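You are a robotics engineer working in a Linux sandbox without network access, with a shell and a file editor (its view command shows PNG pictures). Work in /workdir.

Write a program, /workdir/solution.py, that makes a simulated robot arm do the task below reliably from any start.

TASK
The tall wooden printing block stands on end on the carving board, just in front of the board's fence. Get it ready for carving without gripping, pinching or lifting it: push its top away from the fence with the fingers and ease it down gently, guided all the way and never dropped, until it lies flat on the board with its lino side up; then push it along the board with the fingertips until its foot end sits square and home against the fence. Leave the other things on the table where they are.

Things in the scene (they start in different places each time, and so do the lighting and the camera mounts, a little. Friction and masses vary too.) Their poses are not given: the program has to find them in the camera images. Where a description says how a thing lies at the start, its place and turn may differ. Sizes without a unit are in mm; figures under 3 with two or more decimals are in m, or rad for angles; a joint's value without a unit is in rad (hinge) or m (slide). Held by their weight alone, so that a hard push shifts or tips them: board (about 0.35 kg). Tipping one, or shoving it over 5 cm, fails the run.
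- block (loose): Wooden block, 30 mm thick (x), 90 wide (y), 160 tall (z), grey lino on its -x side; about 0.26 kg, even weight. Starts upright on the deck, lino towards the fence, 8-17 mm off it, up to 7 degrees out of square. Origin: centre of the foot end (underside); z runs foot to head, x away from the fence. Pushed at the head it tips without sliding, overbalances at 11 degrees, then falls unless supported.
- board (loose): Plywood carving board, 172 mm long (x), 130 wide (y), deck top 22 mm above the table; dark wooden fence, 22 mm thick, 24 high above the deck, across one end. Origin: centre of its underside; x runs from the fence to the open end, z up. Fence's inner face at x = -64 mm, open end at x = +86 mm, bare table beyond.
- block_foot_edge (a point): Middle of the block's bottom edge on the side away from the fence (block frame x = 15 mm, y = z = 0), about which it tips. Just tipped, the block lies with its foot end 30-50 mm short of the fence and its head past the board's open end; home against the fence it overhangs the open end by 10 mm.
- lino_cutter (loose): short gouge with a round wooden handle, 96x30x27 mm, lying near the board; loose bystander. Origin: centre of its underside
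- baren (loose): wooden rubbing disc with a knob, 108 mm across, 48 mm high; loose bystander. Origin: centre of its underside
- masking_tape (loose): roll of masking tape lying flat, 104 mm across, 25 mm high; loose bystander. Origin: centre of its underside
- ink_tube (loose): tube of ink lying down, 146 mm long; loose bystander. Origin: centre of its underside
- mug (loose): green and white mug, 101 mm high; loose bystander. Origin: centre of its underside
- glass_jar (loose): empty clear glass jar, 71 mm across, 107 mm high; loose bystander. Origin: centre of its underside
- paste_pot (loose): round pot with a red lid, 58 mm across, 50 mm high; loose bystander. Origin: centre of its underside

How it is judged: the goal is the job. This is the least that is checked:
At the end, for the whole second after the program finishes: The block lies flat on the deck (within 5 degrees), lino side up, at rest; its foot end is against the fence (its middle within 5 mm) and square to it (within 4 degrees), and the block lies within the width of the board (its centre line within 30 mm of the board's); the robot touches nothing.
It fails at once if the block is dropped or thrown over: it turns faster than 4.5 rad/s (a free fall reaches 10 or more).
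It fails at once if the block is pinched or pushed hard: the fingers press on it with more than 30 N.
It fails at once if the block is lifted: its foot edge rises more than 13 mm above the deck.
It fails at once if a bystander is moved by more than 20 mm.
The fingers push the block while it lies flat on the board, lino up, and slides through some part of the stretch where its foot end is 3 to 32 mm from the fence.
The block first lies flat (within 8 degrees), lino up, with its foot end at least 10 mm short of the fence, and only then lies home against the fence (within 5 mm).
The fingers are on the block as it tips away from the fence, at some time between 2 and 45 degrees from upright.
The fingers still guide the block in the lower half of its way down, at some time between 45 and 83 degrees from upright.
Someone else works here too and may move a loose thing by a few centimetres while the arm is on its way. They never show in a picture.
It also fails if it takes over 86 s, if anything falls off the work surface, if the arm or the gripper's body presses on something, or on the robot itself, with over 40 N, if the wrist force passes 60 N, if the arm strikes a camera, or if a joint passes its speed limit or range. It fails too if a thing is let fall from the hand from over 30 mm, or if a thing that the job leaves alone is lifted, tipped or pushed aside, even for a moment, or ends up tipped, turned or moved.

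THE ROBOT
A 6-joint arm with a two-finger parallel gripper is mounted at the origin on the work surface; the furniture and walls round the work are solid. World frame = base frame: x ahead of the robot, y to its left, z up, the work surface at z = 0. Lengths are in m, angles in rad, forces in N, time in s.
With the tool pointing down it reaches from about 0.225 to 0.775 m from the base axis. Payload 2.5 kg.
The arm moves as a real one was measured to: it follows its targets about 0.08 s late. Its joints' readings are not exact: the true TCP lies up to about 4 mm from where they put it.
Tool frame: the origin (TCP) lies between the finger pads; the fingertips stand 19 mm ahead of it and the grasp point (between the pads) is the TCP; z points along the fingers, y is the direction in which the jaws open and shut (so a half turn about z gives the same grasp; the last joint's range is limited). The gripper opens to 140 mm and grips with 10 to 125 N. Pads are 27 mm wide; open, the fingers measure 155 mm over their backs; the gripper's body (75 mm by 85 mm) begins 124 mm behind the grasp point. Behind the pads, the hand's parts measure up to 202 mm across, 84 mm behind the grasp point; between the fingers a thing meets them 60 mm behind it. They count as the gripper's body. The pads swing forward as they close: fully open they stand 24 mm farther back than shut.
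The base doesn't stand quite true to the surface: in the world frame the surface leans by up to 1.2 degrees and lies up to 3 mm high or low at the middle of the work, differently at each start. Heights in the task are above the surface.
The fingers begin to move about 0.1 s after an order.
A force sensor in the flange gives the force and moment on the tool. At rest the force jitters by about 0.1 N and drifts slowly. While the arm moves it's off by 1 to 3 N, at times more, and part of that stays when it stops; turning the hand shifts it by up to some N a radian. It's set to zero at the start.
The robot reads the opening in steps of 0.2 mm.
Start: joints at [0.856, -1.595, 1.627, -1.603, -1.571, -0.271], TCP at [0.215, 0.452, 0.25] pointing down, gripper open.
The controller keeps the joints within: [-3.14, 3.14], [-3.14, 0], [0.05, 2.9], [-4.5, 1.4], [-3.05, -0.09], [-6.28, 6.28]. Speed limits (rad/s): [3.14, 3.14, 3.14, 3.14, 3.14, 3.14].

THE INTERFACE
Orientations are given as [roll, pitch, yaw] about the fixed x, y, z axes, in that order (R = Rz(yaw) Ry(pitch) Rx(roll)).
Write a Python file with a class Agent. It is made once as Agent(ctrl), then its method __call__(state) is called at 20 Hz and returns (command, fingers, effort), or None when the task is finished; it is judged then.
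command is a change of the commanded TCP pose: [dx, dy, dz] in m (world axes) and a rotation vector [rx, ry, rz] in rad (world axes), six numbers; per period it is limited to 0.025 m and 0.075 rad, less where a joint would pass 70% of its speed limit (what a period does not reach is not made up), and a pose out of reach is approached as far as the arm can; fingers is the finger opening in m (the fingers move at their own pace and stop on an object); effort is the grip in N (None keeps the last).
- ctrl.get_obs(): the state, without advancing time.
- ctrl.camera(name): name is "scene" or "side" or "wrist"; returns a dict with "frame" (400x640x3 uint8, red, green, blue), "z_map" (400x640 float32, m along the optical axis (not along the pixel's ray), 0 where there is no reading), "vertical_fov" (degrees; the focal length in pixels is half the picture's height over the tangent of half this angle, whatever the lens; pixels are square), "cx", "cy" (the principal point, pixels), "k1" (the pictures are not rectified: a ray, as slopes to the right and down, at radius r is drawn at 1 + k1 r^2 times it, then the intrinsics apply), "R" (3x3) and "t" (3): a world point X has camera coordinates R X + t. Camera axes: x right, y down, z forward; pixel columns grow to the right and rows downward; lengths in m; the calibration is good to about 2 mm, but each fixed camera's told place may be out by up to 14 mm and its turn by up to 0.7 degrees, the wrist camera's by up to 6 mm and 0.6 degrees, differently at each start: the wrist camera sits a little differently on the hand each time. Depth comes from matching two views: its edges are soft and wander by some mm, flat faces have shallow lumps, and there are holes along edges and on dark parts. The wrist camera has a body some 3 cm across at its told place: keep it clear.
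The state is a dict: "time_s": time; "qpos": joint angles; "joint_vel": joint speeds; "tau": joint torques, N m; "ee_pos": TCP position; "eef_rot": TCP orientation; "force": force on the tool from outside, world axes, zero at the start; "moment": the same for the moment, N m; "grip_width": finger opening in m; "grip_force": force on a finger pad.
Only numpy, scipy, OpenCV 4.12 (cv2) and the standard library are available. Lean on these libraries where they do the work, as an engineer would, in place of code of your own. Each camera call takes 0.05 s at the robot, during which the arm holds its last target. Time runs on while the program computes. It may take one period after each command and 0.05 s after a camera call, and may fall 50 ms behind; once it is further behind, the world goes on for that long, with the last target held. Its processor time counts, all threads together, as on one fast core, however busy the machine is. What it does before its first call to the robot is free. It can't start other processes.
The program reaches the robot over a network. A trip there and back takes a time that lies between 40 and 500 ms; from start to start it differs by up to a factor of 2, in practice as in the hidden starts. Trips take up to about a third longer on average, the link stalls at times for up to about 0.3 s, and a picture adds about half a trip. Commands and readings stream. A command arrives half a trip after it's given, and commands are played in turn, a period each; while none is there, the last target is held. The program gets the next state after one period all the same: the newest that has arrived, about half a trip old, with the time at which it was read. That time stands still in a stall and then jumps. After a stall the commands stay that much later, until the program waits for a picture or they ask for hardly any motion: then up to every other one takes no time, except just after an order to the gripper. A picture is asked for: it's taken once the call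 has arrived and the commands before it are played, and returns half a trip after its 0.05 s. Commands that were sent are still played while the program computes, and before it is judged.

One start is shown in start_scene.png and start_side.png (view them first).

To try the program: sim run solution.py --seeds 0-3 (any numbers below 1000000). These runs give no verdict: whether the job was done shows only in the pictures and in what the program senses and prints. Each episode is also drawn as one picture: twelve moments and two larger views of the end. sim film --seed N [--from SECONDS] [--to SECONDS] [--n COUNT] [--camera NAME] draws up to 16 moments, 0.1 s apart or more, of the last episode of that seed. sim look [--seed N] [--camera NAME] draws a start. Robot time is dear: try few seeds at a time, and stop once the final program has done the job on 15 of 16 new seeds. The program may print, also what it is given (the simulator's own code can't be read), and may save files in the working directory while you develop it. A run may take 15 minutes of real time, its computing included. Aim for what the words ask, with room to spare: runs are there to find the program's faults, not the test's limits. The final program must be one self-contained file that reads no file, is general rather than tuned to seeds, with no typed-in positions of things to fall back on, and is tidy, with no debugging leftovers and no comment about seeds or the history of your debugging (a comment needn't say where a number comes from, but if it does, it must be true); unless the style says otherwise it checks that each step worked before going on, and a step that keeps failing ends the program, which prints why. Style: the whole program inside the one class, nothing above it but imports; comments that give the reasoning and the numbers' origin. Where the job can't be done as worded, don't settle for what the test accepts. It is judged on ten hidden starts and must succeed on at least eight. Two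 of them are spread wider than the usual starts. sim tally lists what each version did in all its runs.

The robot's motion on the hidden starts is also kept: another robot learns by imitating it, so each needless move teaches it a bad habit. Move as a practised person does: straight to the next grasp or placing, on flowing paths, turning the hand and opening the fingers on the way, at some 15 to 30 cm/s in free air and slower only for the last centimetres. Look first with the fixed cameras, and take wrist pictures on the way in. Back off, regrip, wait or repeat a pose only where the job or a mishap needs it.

View /workdir/start_scene.png

View /workdir/start_side.png

```bash
cd /workdir; ls -la; sim --help; sim run --help; sim look --help; sim film --help; nproc; python3 -c "import numpy,scipy,cv2;print(numpy.__version__,scipy.__version__,cv2.__version__)"; python3 -c "import matplotlib"
```

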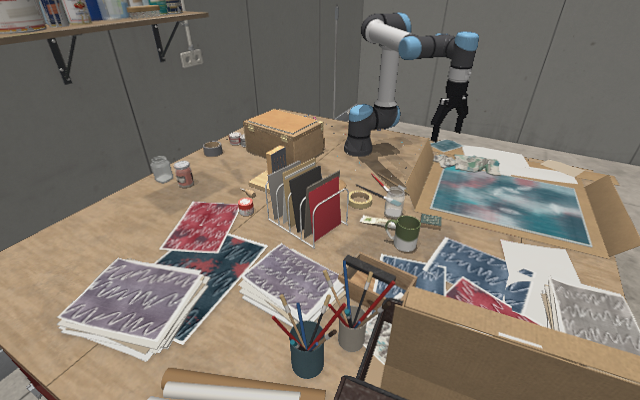

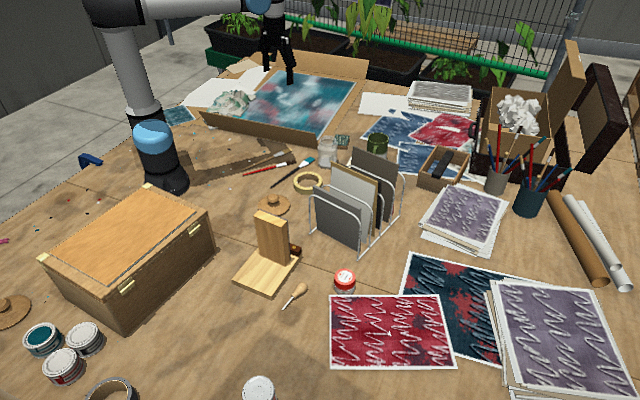

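```text
total 896
drwxr-xr-x  3 agent agent   4096 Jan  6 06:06 .
drwxr-xr-x 23 root  root    4096 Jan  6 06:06 ..
drwxr-xr-x  2 agent agent   4096 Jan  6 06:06 pics
-rw-r--r--  1 agent agent 375441 Jan  1  1970 start_scene.png
-rw-r--r--  1 agent agent 526266 Jan  1  1970 start_side.png
usage: sim [-h] {run,look,film,tally} ...

positional arguments:
  {run,look,film,tally}

options:
  -h, --help            show this help message and exit
usage: sim run [-h] [--seeds SEEDS] [--film] program

positional arguments:
  program

options:
  -h, --help     show this help message and exit
  --seeds SEEDS
  --film
usage: sim look [-h] [--seed SEED] [--camera CAMERA]

options:
  -h, --help       show this help message and exit
  --seed SEED
  --camera CAMERA
usage: sim film [-h] [--seed SEED] [--from START] [--to STOP] [--n N]
                [--camera CAMERA]

options:
  -h, --help       show this help message and exit
  --seed SEED
  --from START
  --to STOP
  --n N
  --camera CAMERA
4
2.3.5 1.16.1 4.12.0
Traceback (most recent call last):
  File "<string>", line 1, in <module>
    import matplotlib
ModuleNotFoundError: No module named 'matplotlib'
```

```bash
cd /workdir; for s in 1 2 3 4 5 6; do sim look --seed $s --camera side; done; sim look --seed 1 --camera wrist; sim look --seed 1; ls pics; sim tally
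```

```text
picture: /workdir/pics/look_1.png
picture: /workdir/pics/look_2.png
picture: /workdir/pics/look_3.png
picture: /workdir/pics/look_4.png
picture: /workdir/pics/look_5.png
picture: /workdir/pics/look_6.png
picture: /workdir/pics/look_7.png
picture: /workdir/pics/look_8.png
look_1.png
look_2.png
look_3.png
look_4.png
look_5.png
look_6.png
look_7.png
look_8.png
no runs yet
```

```bash
cd /workdir; python3 -c "
import cv2,numpy as np
im=[cv2.imread(f'pics/look_{i}.png') for i in range(1,9)]
print([i.shape for i in im])
cv2.imwrite('m.png',np.vstack([np.hstack(im[i:i+2]) for i in range(0,8,2)]))"
```

View /workdir/m.png

```text
[(400, 640, 3), (400, 640, 3), (400, 640, 3), (400, 640, 3), (400, 640, 3), (400, 640, 3), (400, 640, 3), (400, 640, 3)]
```

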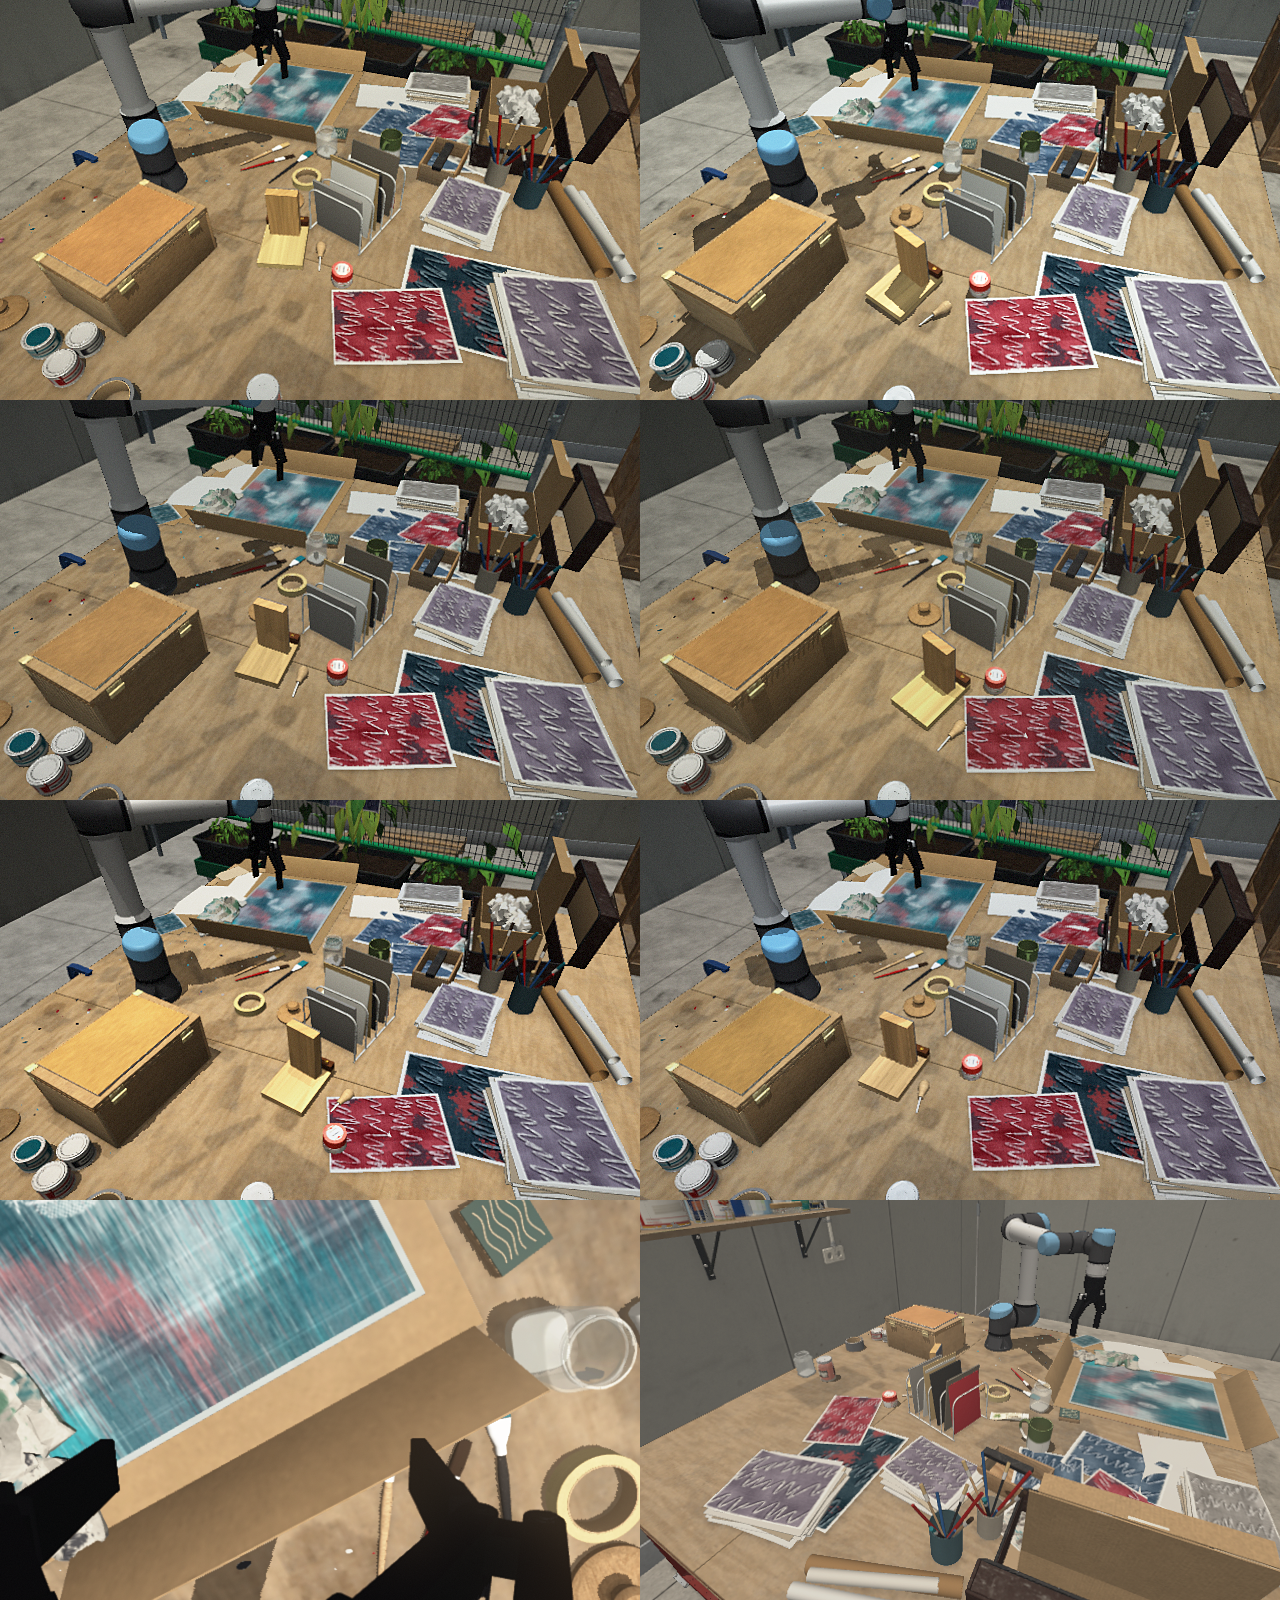

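```bash
cd /workdir; mkdir -p data; cat > cap.py <<'E'
import numpy as np, pickle, time
class Agent:
    def __init__(s,ctrl): s.c=ctrl
    def __call__(s,st):
        d={'st':st}
        for n in ('side','scene','wrist'):
            d[n]=s.c.camera(n); print(n,s.c.get_obs()['time_s'],{k:v for k,v in d[n].items() if k not in('frame','z_map')})
        print(st)
        pickle.dump(d,open('data/cap_%d.pkl'%int(time.time()*1000),'wb'))
        return None
E
sim run cap.py --seeds 2; ls data
```

```text
seed 2: ran (1.84 s)
  peaks (forces smoothed over 0.04 s; joint_speed as a share of its limit): {'wrist_N': 0.03, 'joint_speed': 0.0}
  printed:
    side 0.2167 {'vertical_fov': 51.16096154755157, 'cx': 323.15035566865475, 'cy': 206.14672407827996, 'k1': 0.0344260458003908, 'R': array([[ 0.93224645,  0.36181342,  0.00275809],
           [ 0.23575436, -0.60162556, -0.76319498],
           [-0.27447484,  0.71213604, -0.64616238]]), 't': array([-0.60023795, -0.03741931,  1.4594919 ])}
    scene 0.3667 {'vertical_fov': 60.76740578907795, 'cx': 318.45381662940696, 'cy': 198.20905144789117, 'k1': -0.014073753407835768, 'R': array([[-0.497242  ,  0.86725871,  0.02475339],
           [ 0.48337263,  0.30060811, -0.82218347],
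           [-0.72048685, -0.39685904, -0.5686841 ]]), 't': array([ 0.22245248, -0.27834864,  1.82687745])}
    wrist 0.5083 {'vertical_fov': 48.550920215640595, 'cx': 318.2007044052504, 'cy': 199.67123941952977, 'k1': -0.04796237878502033, 'R': array([[ 9.03377215e-01, -4.28846730e-01, -2.99054408e-04],
           [-4.17784847e-01, -8.80231999e-01,  2.25049881e-01],
           [-9.67751425e-02, -2.03179994e-01, -9.74347198e-01]]), 't': array([-0.02362838,  0.45768326,  0.57268027])}
    {'time_s': 0.0, 'qpos': array([ 0.855708, -1.5945  ,  1.6272  , -1.6035  , -1.5708  , -0.271296]), 'joint_vel': array([-0.00088116, -0.00111679,  0.00134484,  0.00113973,  0.00075651,
           -0.00158707]), 'tau': array([ 9.23054899e-02, -2.32316381e+01, -2.36728513e+01, -2.67671496e+00,
           -5.88616394e-03, -3.81797726e-02]), 'ee_pos': array([0.21468134, 0.45157538, 0.25019886]), 'eef_rot': array([ 3.14158813e+00, -2.55450898e-06,  1.12700400e+00]), 'force': array([0., 0., 0.]), 'moment': array([-0.00011925,  0.00112855,  0.00085103]), 'grip_force': 0.0, 'grip_width': 0.14007}
1 run
cap_1799215733139.pkl
```

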